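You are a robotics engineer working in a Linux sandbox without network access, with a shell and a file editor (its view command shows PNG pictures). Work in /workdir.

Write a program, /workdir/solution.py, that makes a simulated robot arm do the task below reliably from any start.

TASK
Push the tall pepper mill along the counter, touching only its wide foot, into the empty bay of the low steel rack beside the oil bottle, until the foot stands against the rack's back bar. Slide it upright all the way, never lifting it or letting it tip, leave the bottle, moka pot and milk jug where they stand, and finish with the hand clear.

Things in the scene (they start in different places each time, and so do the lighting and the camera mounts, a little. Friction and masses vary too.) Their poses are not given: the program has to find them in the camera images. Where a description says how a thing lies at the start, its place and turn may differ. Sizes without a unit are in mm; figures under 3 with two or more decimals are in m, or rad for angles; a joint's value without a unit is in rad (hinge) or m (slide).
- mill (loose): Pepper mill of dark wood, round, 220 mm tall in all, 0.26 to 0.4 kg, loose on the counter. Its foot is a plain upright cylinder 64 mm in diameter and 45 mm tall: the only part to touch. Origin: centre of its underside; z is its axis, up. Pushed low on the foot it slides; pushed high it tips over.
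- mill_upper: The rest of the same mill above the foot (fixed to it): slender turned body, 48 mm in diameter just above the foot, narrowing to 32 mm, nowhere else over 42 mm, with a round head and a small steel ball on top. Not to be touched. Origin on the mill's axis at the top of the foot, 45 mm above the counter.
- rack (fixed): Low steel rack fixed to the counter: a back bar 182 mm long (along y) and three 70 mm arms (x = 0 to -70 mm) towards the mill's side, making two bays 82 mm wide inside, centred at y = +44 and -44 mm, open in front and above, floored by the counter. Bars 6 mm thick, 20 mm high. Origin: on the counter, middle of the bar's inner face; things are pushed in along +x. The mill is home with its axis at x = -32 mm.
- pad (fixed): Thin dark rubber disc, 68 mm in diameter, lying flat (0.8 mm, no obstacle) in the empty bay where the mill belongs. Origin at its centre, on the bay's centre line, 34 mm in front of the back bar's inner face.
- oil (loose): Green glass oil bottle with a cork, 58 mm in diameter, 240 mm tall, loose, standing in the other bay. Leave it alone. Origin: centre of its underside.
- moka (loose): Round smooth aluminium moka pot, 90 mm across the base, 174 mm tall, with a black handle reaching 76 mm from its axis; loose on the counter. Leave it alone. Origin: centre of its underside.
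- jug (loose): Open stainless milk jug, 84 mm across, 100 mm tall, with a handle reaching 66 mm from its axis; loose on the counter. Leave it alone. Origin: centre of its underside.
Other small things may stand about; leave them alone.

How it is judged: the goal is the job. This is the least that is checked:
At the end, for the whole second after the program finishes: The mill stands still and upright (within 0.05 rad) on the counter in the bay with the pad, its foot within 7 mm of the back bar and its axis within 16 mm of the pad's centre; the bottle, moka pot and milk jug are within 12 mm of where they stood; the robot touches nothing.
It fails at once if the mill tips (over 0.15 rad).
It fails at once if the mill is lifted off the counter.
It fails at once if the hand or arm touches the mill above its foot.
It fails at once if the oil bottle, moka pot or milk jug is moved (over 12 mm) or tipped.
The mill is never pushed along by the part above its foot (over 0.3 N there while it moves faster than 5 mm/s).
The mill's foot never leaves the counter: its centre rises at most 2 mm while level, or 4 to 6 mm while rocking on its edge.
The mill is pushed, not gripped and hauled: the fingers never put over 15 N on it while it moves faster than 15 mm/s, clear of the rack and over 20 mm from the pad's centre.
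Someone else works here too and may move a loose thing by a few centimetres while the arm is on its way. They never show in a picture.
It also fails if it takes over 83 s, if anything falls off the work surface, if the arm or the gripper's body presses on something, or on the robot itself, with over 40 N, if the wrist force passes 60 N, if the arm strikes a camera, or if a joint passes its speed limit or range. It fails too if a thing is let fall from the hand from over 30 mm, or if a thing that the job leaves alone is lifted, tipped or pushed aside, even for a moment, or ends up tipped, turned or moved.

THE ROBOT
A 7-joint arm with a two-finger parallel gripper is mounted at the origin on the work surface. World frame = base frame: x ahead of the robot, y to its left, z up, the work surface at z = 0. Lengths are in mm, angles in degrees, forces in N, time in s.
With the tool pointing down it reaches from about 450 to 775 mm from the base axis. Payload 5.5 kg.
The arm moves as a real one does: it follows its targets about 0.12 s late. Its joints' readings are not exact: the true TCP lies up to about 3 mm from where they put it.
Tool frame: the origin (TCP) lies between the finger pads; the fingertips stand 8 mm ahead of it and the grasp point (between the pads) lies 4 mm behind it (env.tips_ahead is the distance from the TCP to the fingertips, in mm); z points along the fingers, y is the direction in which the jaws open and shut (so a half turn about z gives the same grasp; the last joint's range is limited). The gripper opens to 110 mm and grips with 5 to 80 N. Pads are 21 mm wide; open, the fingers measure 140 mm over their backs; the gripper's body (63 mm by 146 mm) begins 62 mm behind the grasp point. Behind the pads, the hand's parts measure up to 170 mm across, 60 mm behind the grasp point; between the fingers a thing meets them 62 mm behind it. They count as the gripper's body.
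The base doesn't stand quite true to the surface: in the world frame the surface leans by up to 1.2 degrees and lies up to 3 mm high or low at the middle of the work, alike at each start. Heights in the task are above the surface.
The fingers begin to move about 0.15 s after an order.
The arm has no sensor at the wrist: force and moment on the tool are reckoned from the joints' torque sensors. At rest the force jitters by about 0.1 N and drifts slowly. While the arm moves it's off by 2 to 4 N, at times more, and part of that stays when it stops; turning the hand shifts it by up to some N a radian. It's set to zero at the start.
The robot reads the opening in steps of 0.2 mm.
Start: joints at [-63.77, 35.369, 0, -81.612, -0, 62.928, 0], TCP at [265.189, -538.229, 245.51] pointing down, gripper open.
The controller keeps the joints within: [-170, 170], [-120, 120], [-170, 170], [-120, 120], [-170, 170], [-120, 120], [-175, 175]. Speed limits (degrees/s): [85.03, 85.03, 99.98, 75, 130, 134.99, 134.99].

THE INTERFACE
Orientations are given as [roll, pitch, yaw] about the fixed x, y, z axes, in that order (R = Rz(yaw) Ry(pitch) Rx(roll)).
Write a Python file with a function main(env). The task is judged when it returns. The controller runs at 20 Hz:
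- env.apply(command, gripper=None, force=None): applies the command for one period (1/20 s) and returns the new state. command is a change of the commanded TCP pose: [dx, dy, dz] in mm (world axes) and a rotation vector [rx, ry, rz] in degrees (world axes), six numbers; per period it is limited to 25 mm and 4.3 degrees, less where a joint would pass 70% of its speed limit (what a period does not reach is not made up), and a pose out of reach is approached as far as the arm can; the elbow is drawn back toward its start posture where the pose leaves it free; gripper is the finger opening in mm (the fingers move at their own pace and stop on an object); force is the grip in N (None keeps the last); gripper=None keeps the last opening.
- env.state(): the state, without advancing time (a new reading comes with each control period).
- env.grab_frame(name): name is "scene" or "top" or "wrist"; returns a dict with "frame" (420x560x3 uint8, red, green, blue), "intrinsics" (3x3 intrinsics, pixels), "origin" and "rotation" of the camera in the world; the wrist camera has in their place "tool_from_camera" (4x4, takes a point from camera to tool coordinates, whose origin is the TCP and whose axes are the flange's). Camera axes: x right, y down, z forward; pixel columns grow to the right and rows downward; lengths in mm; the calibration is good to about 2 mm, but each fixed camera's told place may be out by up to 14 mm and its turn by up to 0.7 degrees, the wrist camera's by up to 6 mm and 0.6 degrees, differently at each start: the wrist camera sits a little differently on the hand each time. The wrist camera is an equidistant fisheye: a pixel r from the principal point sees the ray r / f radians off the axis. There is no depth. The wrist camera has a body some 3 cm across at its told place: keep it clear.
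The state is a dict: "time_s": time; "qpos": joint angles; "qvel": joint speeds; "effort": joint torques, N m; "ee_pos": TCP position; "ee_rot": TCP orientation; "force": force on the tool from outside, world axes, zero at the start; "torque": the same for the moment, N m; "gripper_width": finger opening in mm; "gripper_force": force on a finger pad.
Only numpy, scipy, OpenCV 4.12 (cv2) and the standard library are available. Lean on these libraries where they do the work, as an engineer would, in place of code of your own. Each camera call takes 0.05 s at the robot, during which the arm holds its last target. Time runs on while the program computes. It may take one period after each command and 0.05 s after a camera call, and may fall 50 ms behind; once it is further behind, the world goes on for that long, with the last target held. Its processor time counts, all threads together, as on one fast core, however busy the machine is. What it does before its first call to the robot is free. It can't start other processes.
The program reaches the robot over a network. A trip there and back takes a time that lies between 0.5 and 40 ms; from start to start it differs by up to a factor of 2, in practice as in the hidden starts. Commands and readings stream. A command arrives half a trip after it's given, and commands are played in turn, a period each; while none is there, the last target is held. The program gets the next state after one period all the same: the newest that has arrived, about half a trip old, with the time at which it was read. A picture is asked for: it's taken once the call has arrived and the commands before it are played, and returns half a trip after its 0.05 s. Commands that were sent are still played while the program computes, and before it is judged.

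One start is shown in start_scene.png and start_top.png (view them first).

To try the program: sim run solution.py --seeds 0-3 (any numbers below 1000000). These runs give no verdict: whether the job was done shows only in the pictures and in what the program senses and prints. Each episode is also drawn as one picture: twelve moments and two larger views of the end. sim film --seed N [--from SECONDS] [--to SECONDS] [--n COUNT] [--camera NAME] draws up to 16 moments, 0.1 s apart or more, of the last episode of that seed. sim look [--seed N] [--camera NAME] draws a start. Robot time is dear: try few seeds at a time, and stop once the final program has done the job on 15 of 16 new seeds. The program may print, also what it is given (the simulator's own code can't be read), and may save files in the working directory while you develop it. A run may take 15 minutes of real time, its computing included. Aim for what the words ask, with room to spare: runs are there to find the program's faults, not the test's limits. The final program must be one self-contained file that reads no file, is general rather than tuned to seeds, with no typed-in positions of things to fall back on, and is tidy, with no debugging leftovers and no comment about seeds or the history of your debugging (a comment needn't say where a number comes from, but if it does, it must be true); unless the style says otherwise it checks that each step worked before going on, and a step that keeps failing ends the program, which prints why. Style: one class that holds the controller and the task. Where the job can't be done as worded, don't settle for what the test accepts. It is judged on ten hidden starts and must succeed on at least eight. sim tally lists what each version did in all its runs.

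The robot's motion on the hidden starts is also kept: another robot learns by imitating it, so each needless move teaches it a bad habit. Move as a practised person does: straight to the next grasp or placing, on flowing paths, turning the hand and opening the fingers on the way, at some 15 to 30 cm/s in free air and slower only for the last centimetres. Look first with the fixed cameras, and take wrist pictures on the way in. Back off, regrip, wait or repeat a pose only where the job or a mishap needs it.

View /workdir/start_scene.png

View /workdir/start_top.png

```bash
cd /workdir; ls -la; sim --help; nproc; python3 -V
```

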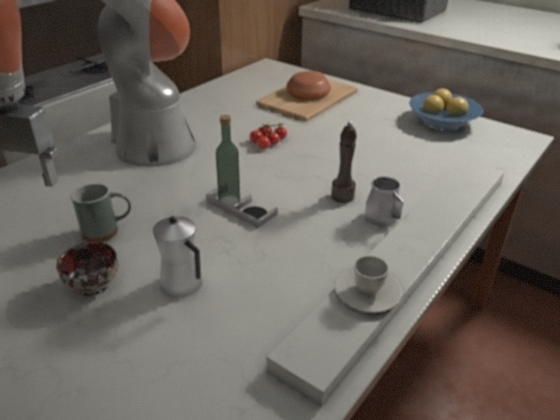

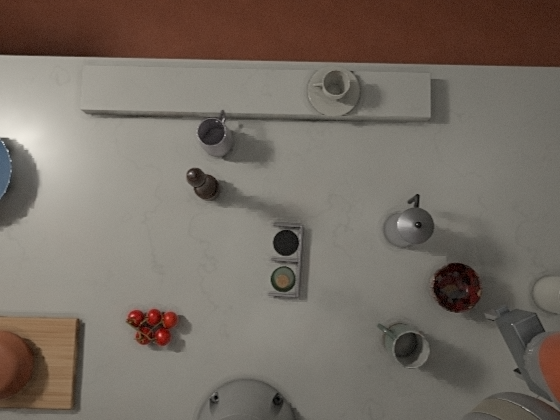

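```text
total 584
drwxr-xr-x  3 agent agent   4096 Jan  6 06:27 .
drwxr-xr-x 23 root  root    4096 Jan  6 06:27 ..
drwxr-xr-x  2 agent agent   4096 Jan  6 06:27 pics
-rw-r--r--  1 agent agent 293475 Jan  1  1970 start_scene.png
-rw-r--r--  1 agent agent 289418 Jan  1  1970 start_top.png
usage: sim [-h] {run,look,film,tally} ...

positional arguments:
  {run,look,film,tally}

options:
  -h, --help            show this help message and exit
4
Python 3.13.15
```

```bash
cd /workdir; for c in run look film tally; do sim $c --help; done; ls pics; for s in 1 2 3; do sim look --seed $s; done; ls pics
```

```text
usage: sim run [-h] [--seeds SEEDS] [--film] program

positional arguments:
  program

options:
  -h, --help     show this help message and exit
  --seeds SEEDS
  --film
usage: sim look [-h] [--seed SEED] [--camera CAMERA]

options:
  -h, --help       show this help message and exit
  --seed SEED
  --camera CAMERA
usage: sim film [-h] [--seed SEED] [--from START] [--to STOP] [--n N]
                [--camera CAMERA]

options:
  -h, --help       show this help message and exit
  --seed SEED
  --from START
  --to STOP
  --n N
  --camera CAMERA
usage: sim tally [-h] [program]

positional arguments:
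  program

options:
  -h, --help  show this help message and exit
picture: /workdir/pics/look_1.png
picture: /workdir/pics/look_2.png
picture: /workdir/pics/look_3.png
look_1.png
look_2.png
look_3.png
```

View /workdir/pics/look_1.png

View /workdir/pics/look_2.png

View /workdir/pics/look_3.png

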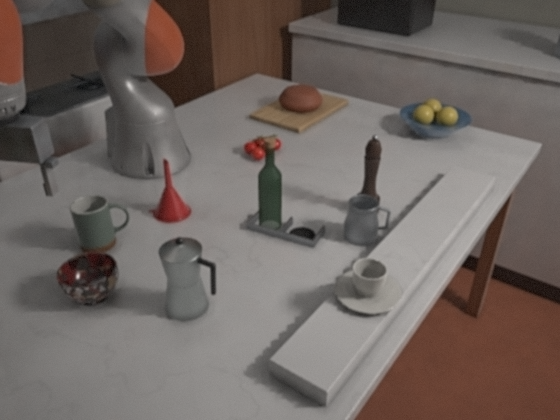

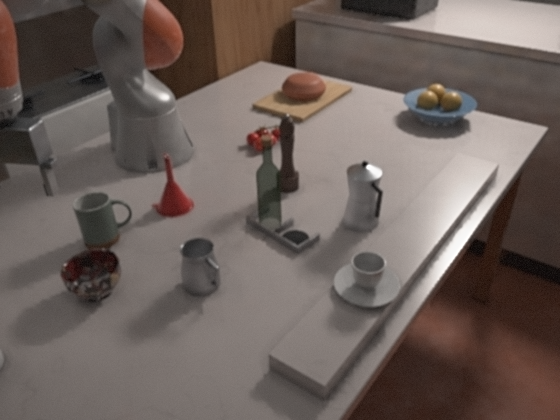

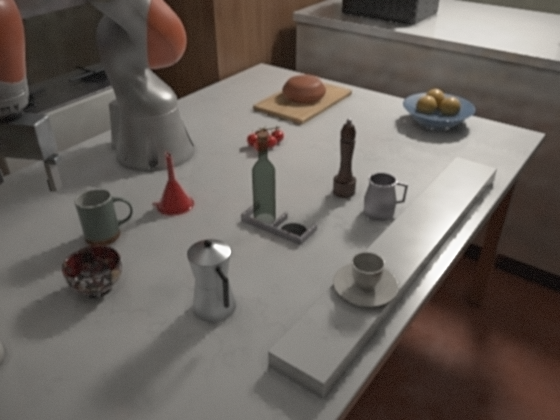

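```bash
mkdir -p /workdir/dev/data; cd /workdir; cat > dev/probe.py <<'E'
import numpy as np, pickle, os, glob
def main(env):
    d={n:env.grab_frame(n) for n in ("top","scene","wrist")}
    d['state']=env.state()
    k=len(glob.glob('/workdir/dev/data/p*.pkl'))
    import hashlib
    h=hashlib.md5(d['top']['frame'].tobytes()).hexdigest()[:6]
    pickle.dump(d,open(f'/workdir/dev/data/p_{h}.pkl','wb'))
    np.set_printoptions(precision=3,suppress=True)
    print(h)
    if k<1:
        for n in ("top","scene","wrist"): print(n,{a:b for a,b in d[n].items() if a!='frame'})
        print(d['state'],env.tips_ahead,[a for a in dir(env) if not a.startswith('_')])
E
time sim run dev/probe.py --seeds 0-11; ls dev/data pics
```

```text
seed 0: ran (1.48 s)
  peaks (forces smoothed over 0.04 s; joint_speed as a share of its limit): {'wrist_N': 0.04, 'joint_speed': 0.0}
  printed:
    33c1fc
seed 1: ran (1.47 s)
  peaks (forces smoothed over 0.04 s; joint_speed as a share of its limit): {'wrist_N': 0.04, 'joint_speed': 0.0}
  printed:
    fe88bd
    top {'intrinsics': array([[473.003,   0.   , 285.   ],
           [  0.   , 473.003, 213.349],
           [  0.   ,   0.   ,   1.   ]]), 'origin': array([ 400.413,  -76.75 , 1209.045]), 'rotation': array([-173.018,    0.803,  -91.135])}
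    scene {'intrinsics': array([[529.798,   0.   , 280.425],
           [  0.   , 529.798, 211.074],
           [  0.   ,   0.   ,   1.   ]]), 'origin': array([1183.446, -965.87 ,  745.899]), 'rotation': array([-122.306,   -0.616,   35.851])}
    wrist {'intrinsics': array([[325.192,   0.   , 280.862],
           [  0.   , 325.192, 209.882],
           [  0.   ,   0.   ,   1.   ]]), 'tool_from_camera': array([[   0.001,    0.964,    0.266,  -66.858],
           [  -1.   ,    0.001,    0.   ,   18.057],
           [  -0.   ,   -0.266,    0.964, -129.822],
           [   0.   ,    0.   ,    0.   ,    1.   ]])}
    {'time_s': 0.175, 'qpos': array([-63.77 ,  35.369,  -0.   , -81.612,   0.   ,  62.928,   0.   ]), 'qvel': array([-0.003,  0.017,  0.006,  0.014, -0.035, -0.035,  0.036]), 'effort': array([  0.094, -59.997,  -0.475,  24.776,  -0.639,  -0.007,  -0.001]), 'ee_pos': array([ 265.188, -538.23 ,  245.51 ]), 'ee_rot': array([180.   ,   0.091, 116.229]), 'force': array([ 0.028, -0.077, -0.181]), 'torque': array([ 0.011,  0.002, -0.001]), 'gripper_force': 0.0, 'gripper_width': 110.594} 8.0 ['Unreachable', 'apply', 'grab_frame', 'state', 'tips_ahead']
seed 2: ran (1.47 s)
  peaks (forces smoothed over 0.04 s; joint_speed as a share of its limit): {'wrist_N': 0.04, 'joint_speed': 0.0}
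  printed:
    1752de
seed 3: ran (1.49 s)
  peaks (forces smoothed over 0.04 s; joint_speed as a share of its limit): {'wrist_N': 0.04, 'joint_speed': 0.0}
  printed:
    f21af9
seed 4: ran (1.48 s)
  peaks (forces smoothed over 0.04 s; joint_speed as a share of its limit): {'wrist_N': 0.04, 'joint_speed': 0.0}
  printed:
    d3411d
seed 5: ran (1.49 s)
  peaks (forces smoothed over 0.04 s; joint_speed as a share of its limit): {'wrist_N': 0.04, 'joint_speed': 0.0}
  printed:
    ea8c56
seed 6: ran (1.47 s)
  peaks (forces smoothed over 0.04 s; joint_speed as a share of its limit): {'wrist_N': 0.04, 'joint_speed': 0.0}
  printed:
    b59b04
seed 7: ran (1.48 s)
  peaks (forces smoothed over 0.04 s; joint_speed as a share of its limit): {'wrist_N': 0.04, 'joint_speed': 0.0}
  printed:
    e76f14
seed 8: ran (1.49 s)
  peaks (forces smoothed over 0.04 s; joint_speed as a share of its limit): {'wrist_N': 0.04, 'joint_speed': 0.0}
  printed:
    720e81
seed 9: ran (1.48 s)
  peaks (forces smoothed over 0.04 s; joint_speed as a share of its limit): {'wrist_N': 0.04, 'joint_speed': 0.0}
  printed:
    1c2fb5
seed 10: ran (1.47 s)
  peaks (forces smoothed over 0.04 s; joint_speed as a share of its limit): {'wrist_N': 0.04, 'joint_speed': 0.0}
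  printed:
    2201b4
seed 11: ran (1.48 s)
  peaks (forces smoothed over 0.04 s; joint_speed as a share of its limit): {'wrist_N': 0.04, 'joint_speed': 0.0}
  printed:
    7a4293
12 run
dev/data:
p_1752de.pkl
p_1c2fb5.pkl
p_2201b4.pkl
p_33c1fc.pkl
p_720e81.pkl
p_7a4293.pkl
p_b59b04.pkl
p_d3411d.pkl
p_e76f14.pkl
p_ea8c56.pkl
p_f21af9.pkl
p_fe88bd.pkl

pics:
look_1.png
look_2.png
look_3.png

real	0m15.513s
user	0m0.019s
sys	0m0.018s
```

```bash
cd /workdir/dev; i=0; for h in 33c1fc fe88bd 1752de f21af9 d3411d ea8c56 b59b04 e76f14 720e81 1c2fb5 2201b4 7a4293; do mv data/p_$h.pkl data/s$i.pkl; i=$((i+1)); done
cat > mont.py <<'E'
import pickle,numpy as np,cv2
D=[pickle.load(open(f'data/s{i}.pkl','rb')) for i in range(12)]
for n in('top','scene'):
    im=np.vstack([np.hstack([D[r*3+c][n]['frame'] for c in range(3)]) for r in range(4)])
    cv2.imwrite(f'm_{n}.png',im[...,::-1])
cv2.imwrite('w.png',D[0]['wrist']['frame'][...,::-1])
np.set_printoptions(precision=2,suppress=True)
for d in D: print(d['top']['origin'],d['top']['rotation'],d['top']['intrinsics'][0],d['scene']['origin'],d['scene']['rotation'],d['wrist']['tool_from_camera'][:3,3],d['wrist']['tool_from_camera'][:3,2])
E
python3 mont.py
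```

View /workdir/dev/m_top.png

View /workdir/dev/m_scene.png

View /workdir/dev/w.png

```text
[ 427.75  -90.26 1194.15] [-173.58    0.24  -90.75] [473.   0. 285.] [1177.38 -947.05  792.07] [-123.88   -0.09   36.15] [ -66.86   18.06 -129.81] [0.27 0.   0.96]
[ 400.41  -76.75 1209.04] [-173.02    0.8   -91.14] [473.   0. 285.] [1183.45 -965.87  745.9 ] [-122.31   -0.62   35.85] [ -66.86   18.06 -129.82] [0.27 0.   0.96]
[ 418.91  -63.7  1223.29] [-173.09   -1.08  -89.24] [473.   0. 285.] [1194.04 -934.32  769.9 ] [-123.92    0.99   36.36] [ -66.85   18.05 -129.84] [0.27 0.   0.96]
[ 431.01  -79.99 1222.37] [-175.01    0.53  -88.65] [473.   0. 285.] [1195.87 -947.97  771.68] [-124.33    0.28   36.75] [ -66.85   18.06 -129.82] [0.27 0.   0.96]
[ 403.11  -91.01 1208.85] [-172.87    1.21  -89.62] [473.   0. 285.] [1192.61 -925.35  778.3 ] [-122.97    0.78   37.27] [ -66.86   18.06 -129.82] [0.27 0.   0.96]
[ 414.48  -67.46 1198.95] [-173.72   -0.67  -91.23] [473.   0. 285.] [1187.46 -954.1   774.53] [-123.53   -0.73   36.48] [ -66.85   18.05 -129.83] [0.27 0.   0.96]
[ 438.14  -91.51 1206.85] [-174.31   -0.08  -89.09] [473.   0. 285.] [1180.89 -946.06  783.46] [-123.69   -0.41   36.36] [ -66.86   18.06 -129.82] [0.27 0.   0.96]
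[ 395.14  -90.33 1195.08] [-172.39    1.06  -88.09] [473.   0. 285.] [1169.31 -957.38  747.97] [-122.85    1.55   34.36] [ -66.86   18.06 -129.83] [0.27 0.   0.96]
[ 436.35  -74.73 1211.49] [-174.43   -1.29  -88.83] [473.   0. 285.] [1215.11 -942.8   747.22] [-122.69    0.61   37.68] [ -66.85   18.05 -129.84] [0.27 0.   0.96]
[ 420.03  -75.64 1217.6 ] [-172.86    0.18  -91.73] [473.   0. 285.] [1179.9  -935.5   761.04] [-122.46   -0.57   35.96] [ -66.86   18.05 -129.84] [0.27 0.   0.96]
[ 442.03  -93.92 1220.69] [-175.81    0.17  -88.72] [473.   0. 285.] [1180.36 -934.79  774.1 ] [-124.2    -0.48   35.08] [ -66.86   18.06 -129.82] [0.27 0.   0.96]
[ 407.22  -87.74 1222.79] [-173.59    1.12  -90.25] [473.   0. 285.] [1170.57 -928.37  771.13] [-124.18    0.23   37.5 ] [ -66.85   18.05 -129.84] [0.27 0.   0.96]
```

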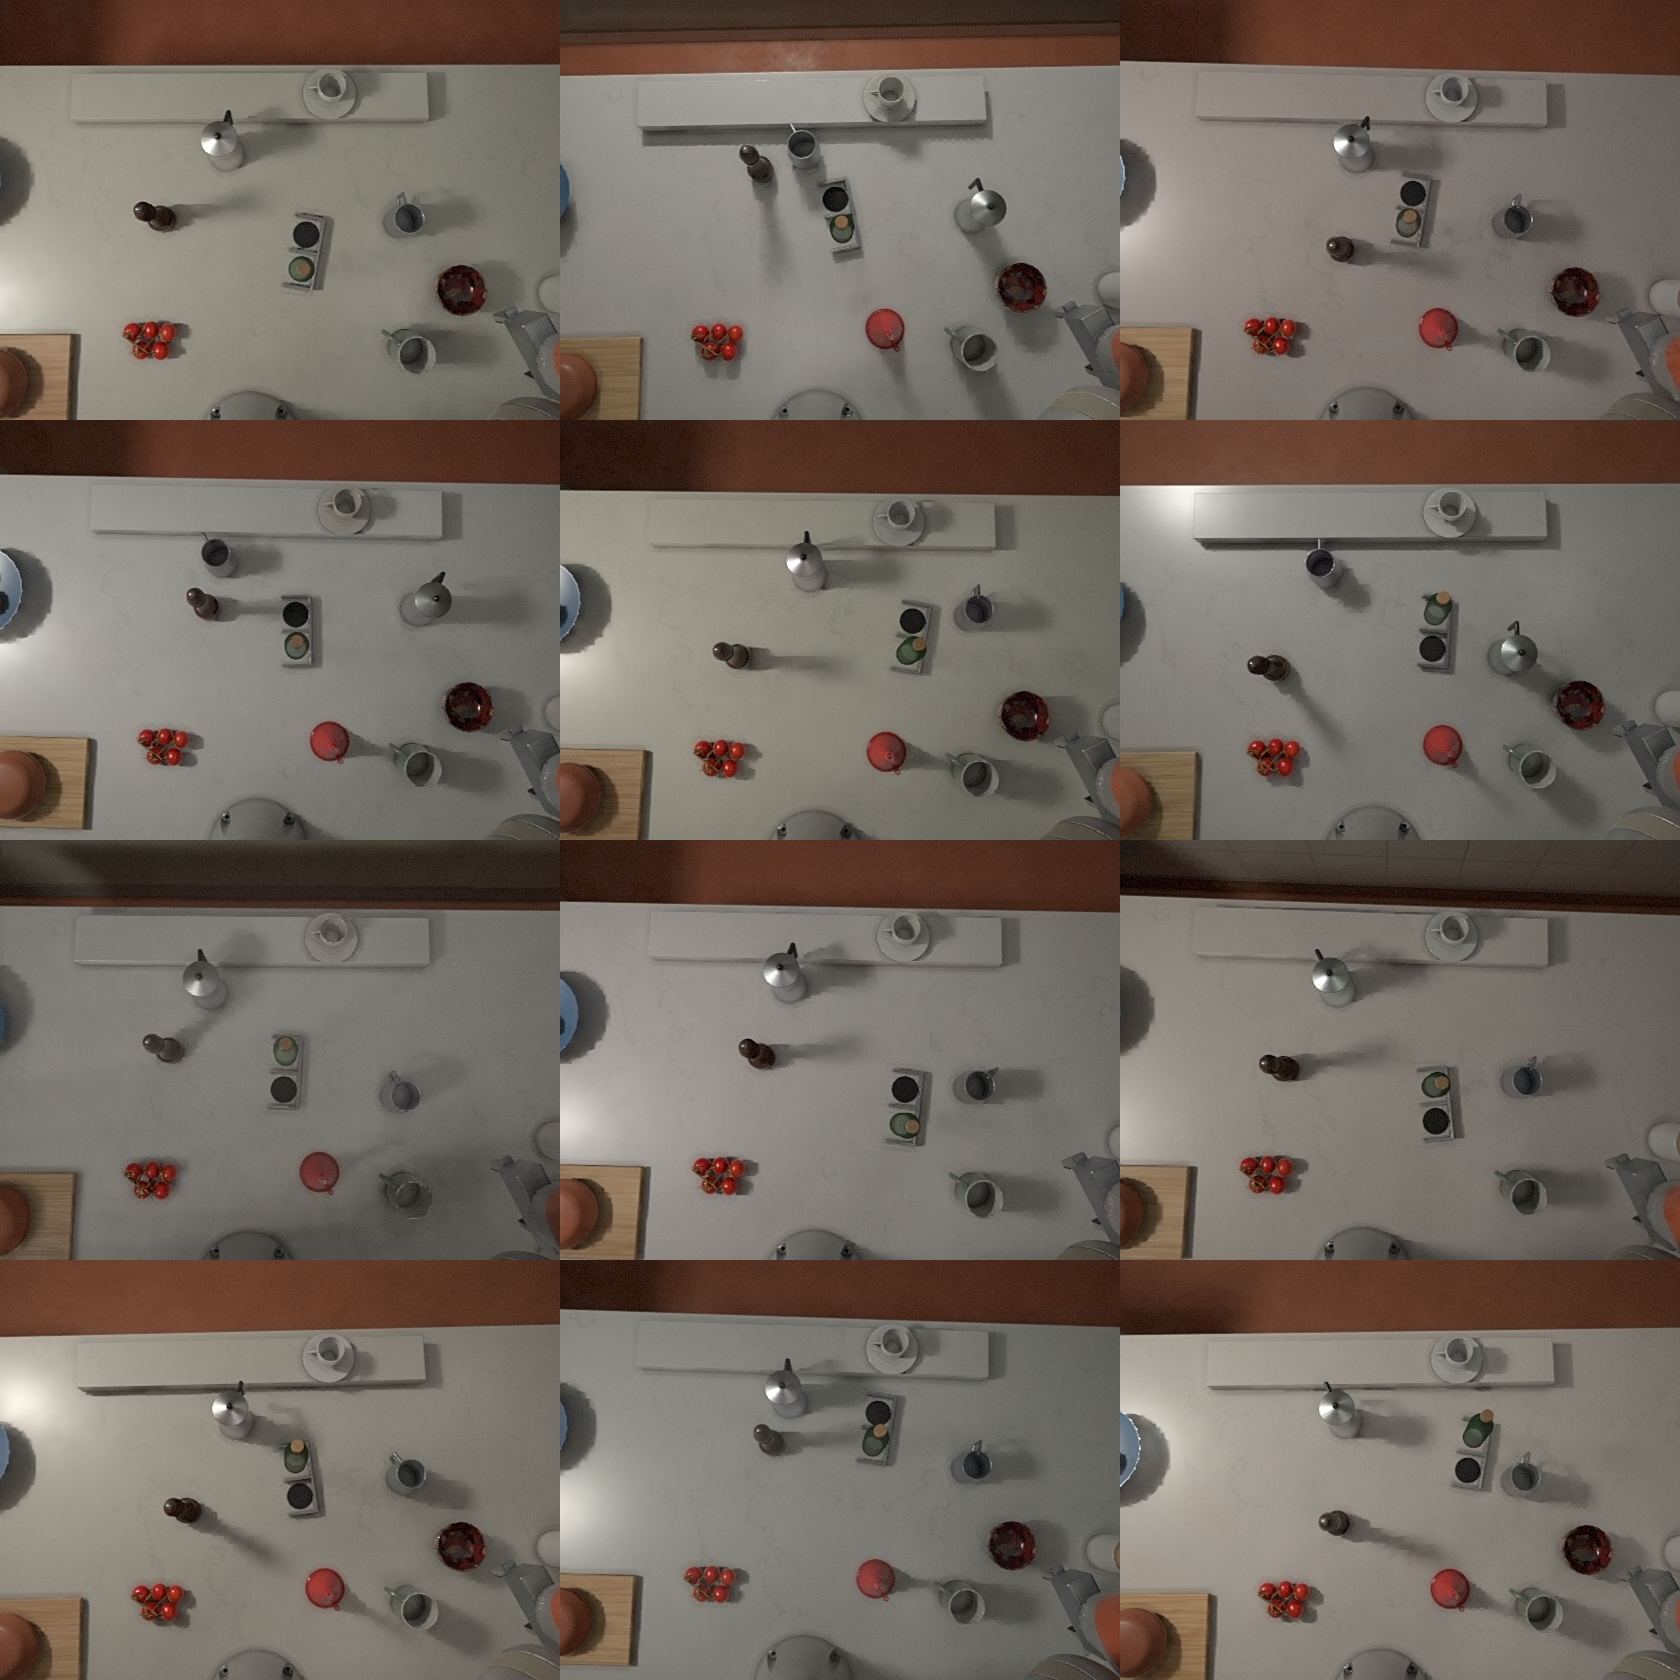

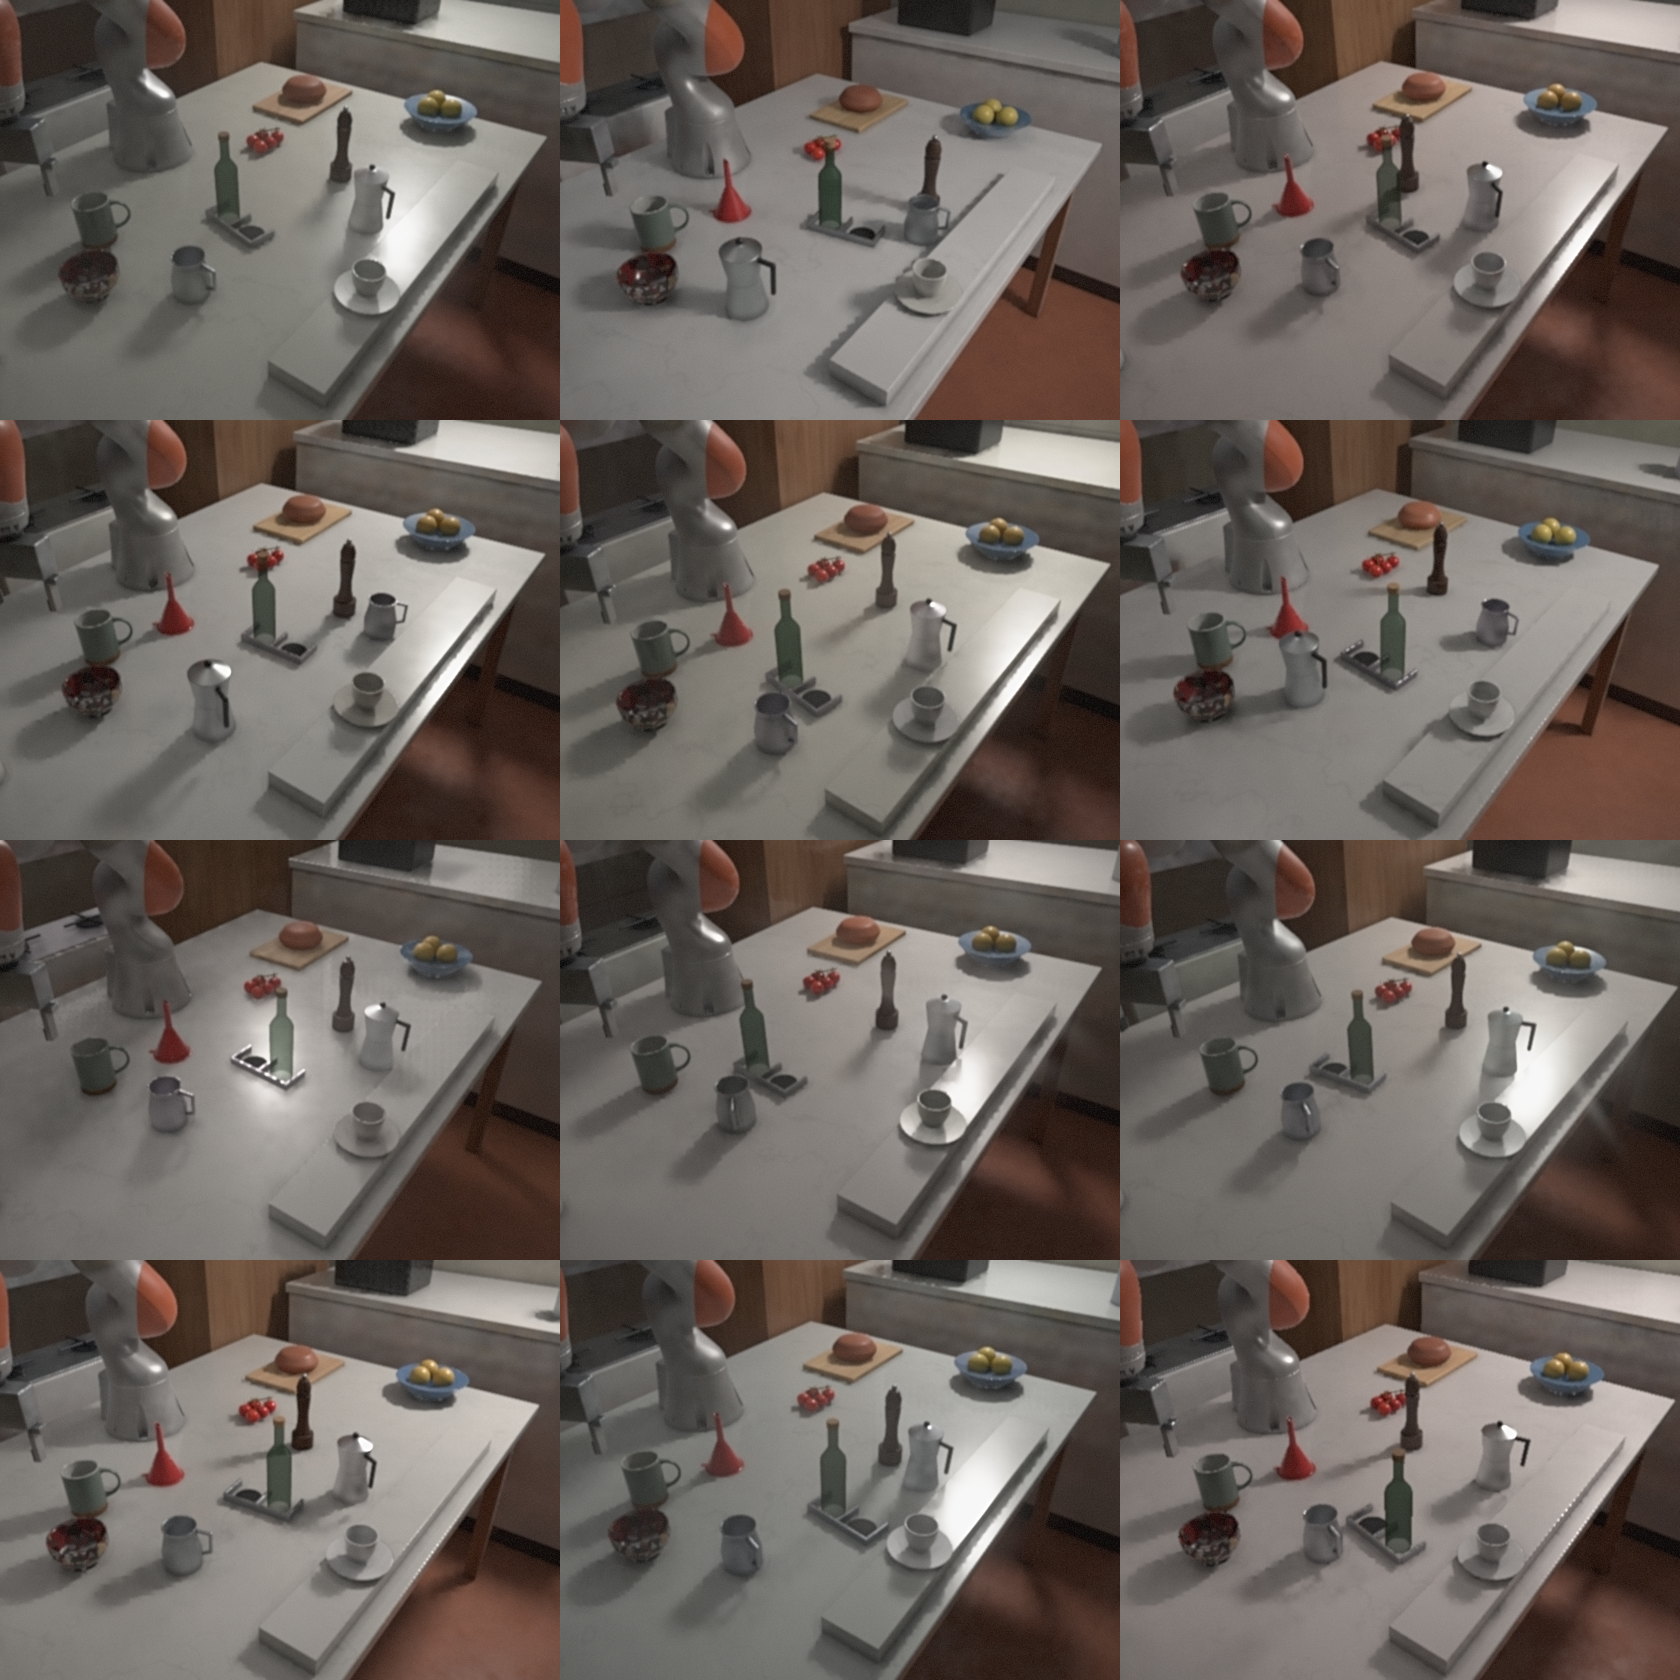

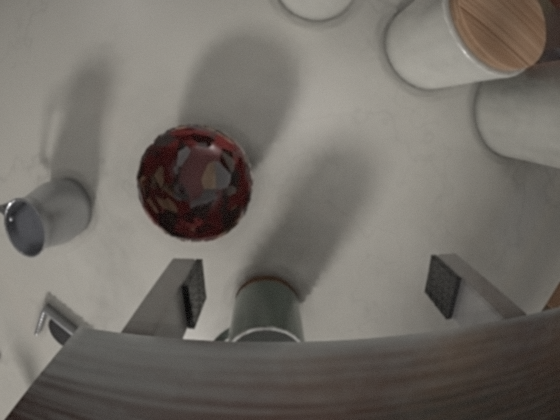

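```bash
cd /workdir/dev; cat > zoom.py <<'E'
import pickle,numpy as np,cv2
D=[pickle.load(open(f'data/s{i}.pkl','rb')) for i in range(12)]
def z(im,x0,y0,x1,y1,k): return cv2.resize(np.clip(im[y0:y1,x0:x1,::-1]*1.5,0,255).astype(np.uint8),None,fx=k,fy=k,interpolation=cv2.INTER_CUBIC)
cv2.imwrite('z1.png',np.vstack([np.hstack([z(D[i]['top']['frame'],160,100,360,280,4) for i in r]) for r in((1,10),(2,6))]))
cv2.imwrite('z2.png',z(D[7]['scene']['frame'],140,90,430,310,6))
cv2.imwrite('z3.png',np.vstack([np.hstack([z(D[i]['wrist']['frame'],110,220,530,360,2) for i in r]) for r in((0,1),(2,3),(4,5),(6,7),(8,9),(10,11))]))
E
python3 zoom.py
```

View /workdir/dev/z1.png

View /workdir/dev/z2.png

View /workdir/dev/z3.png

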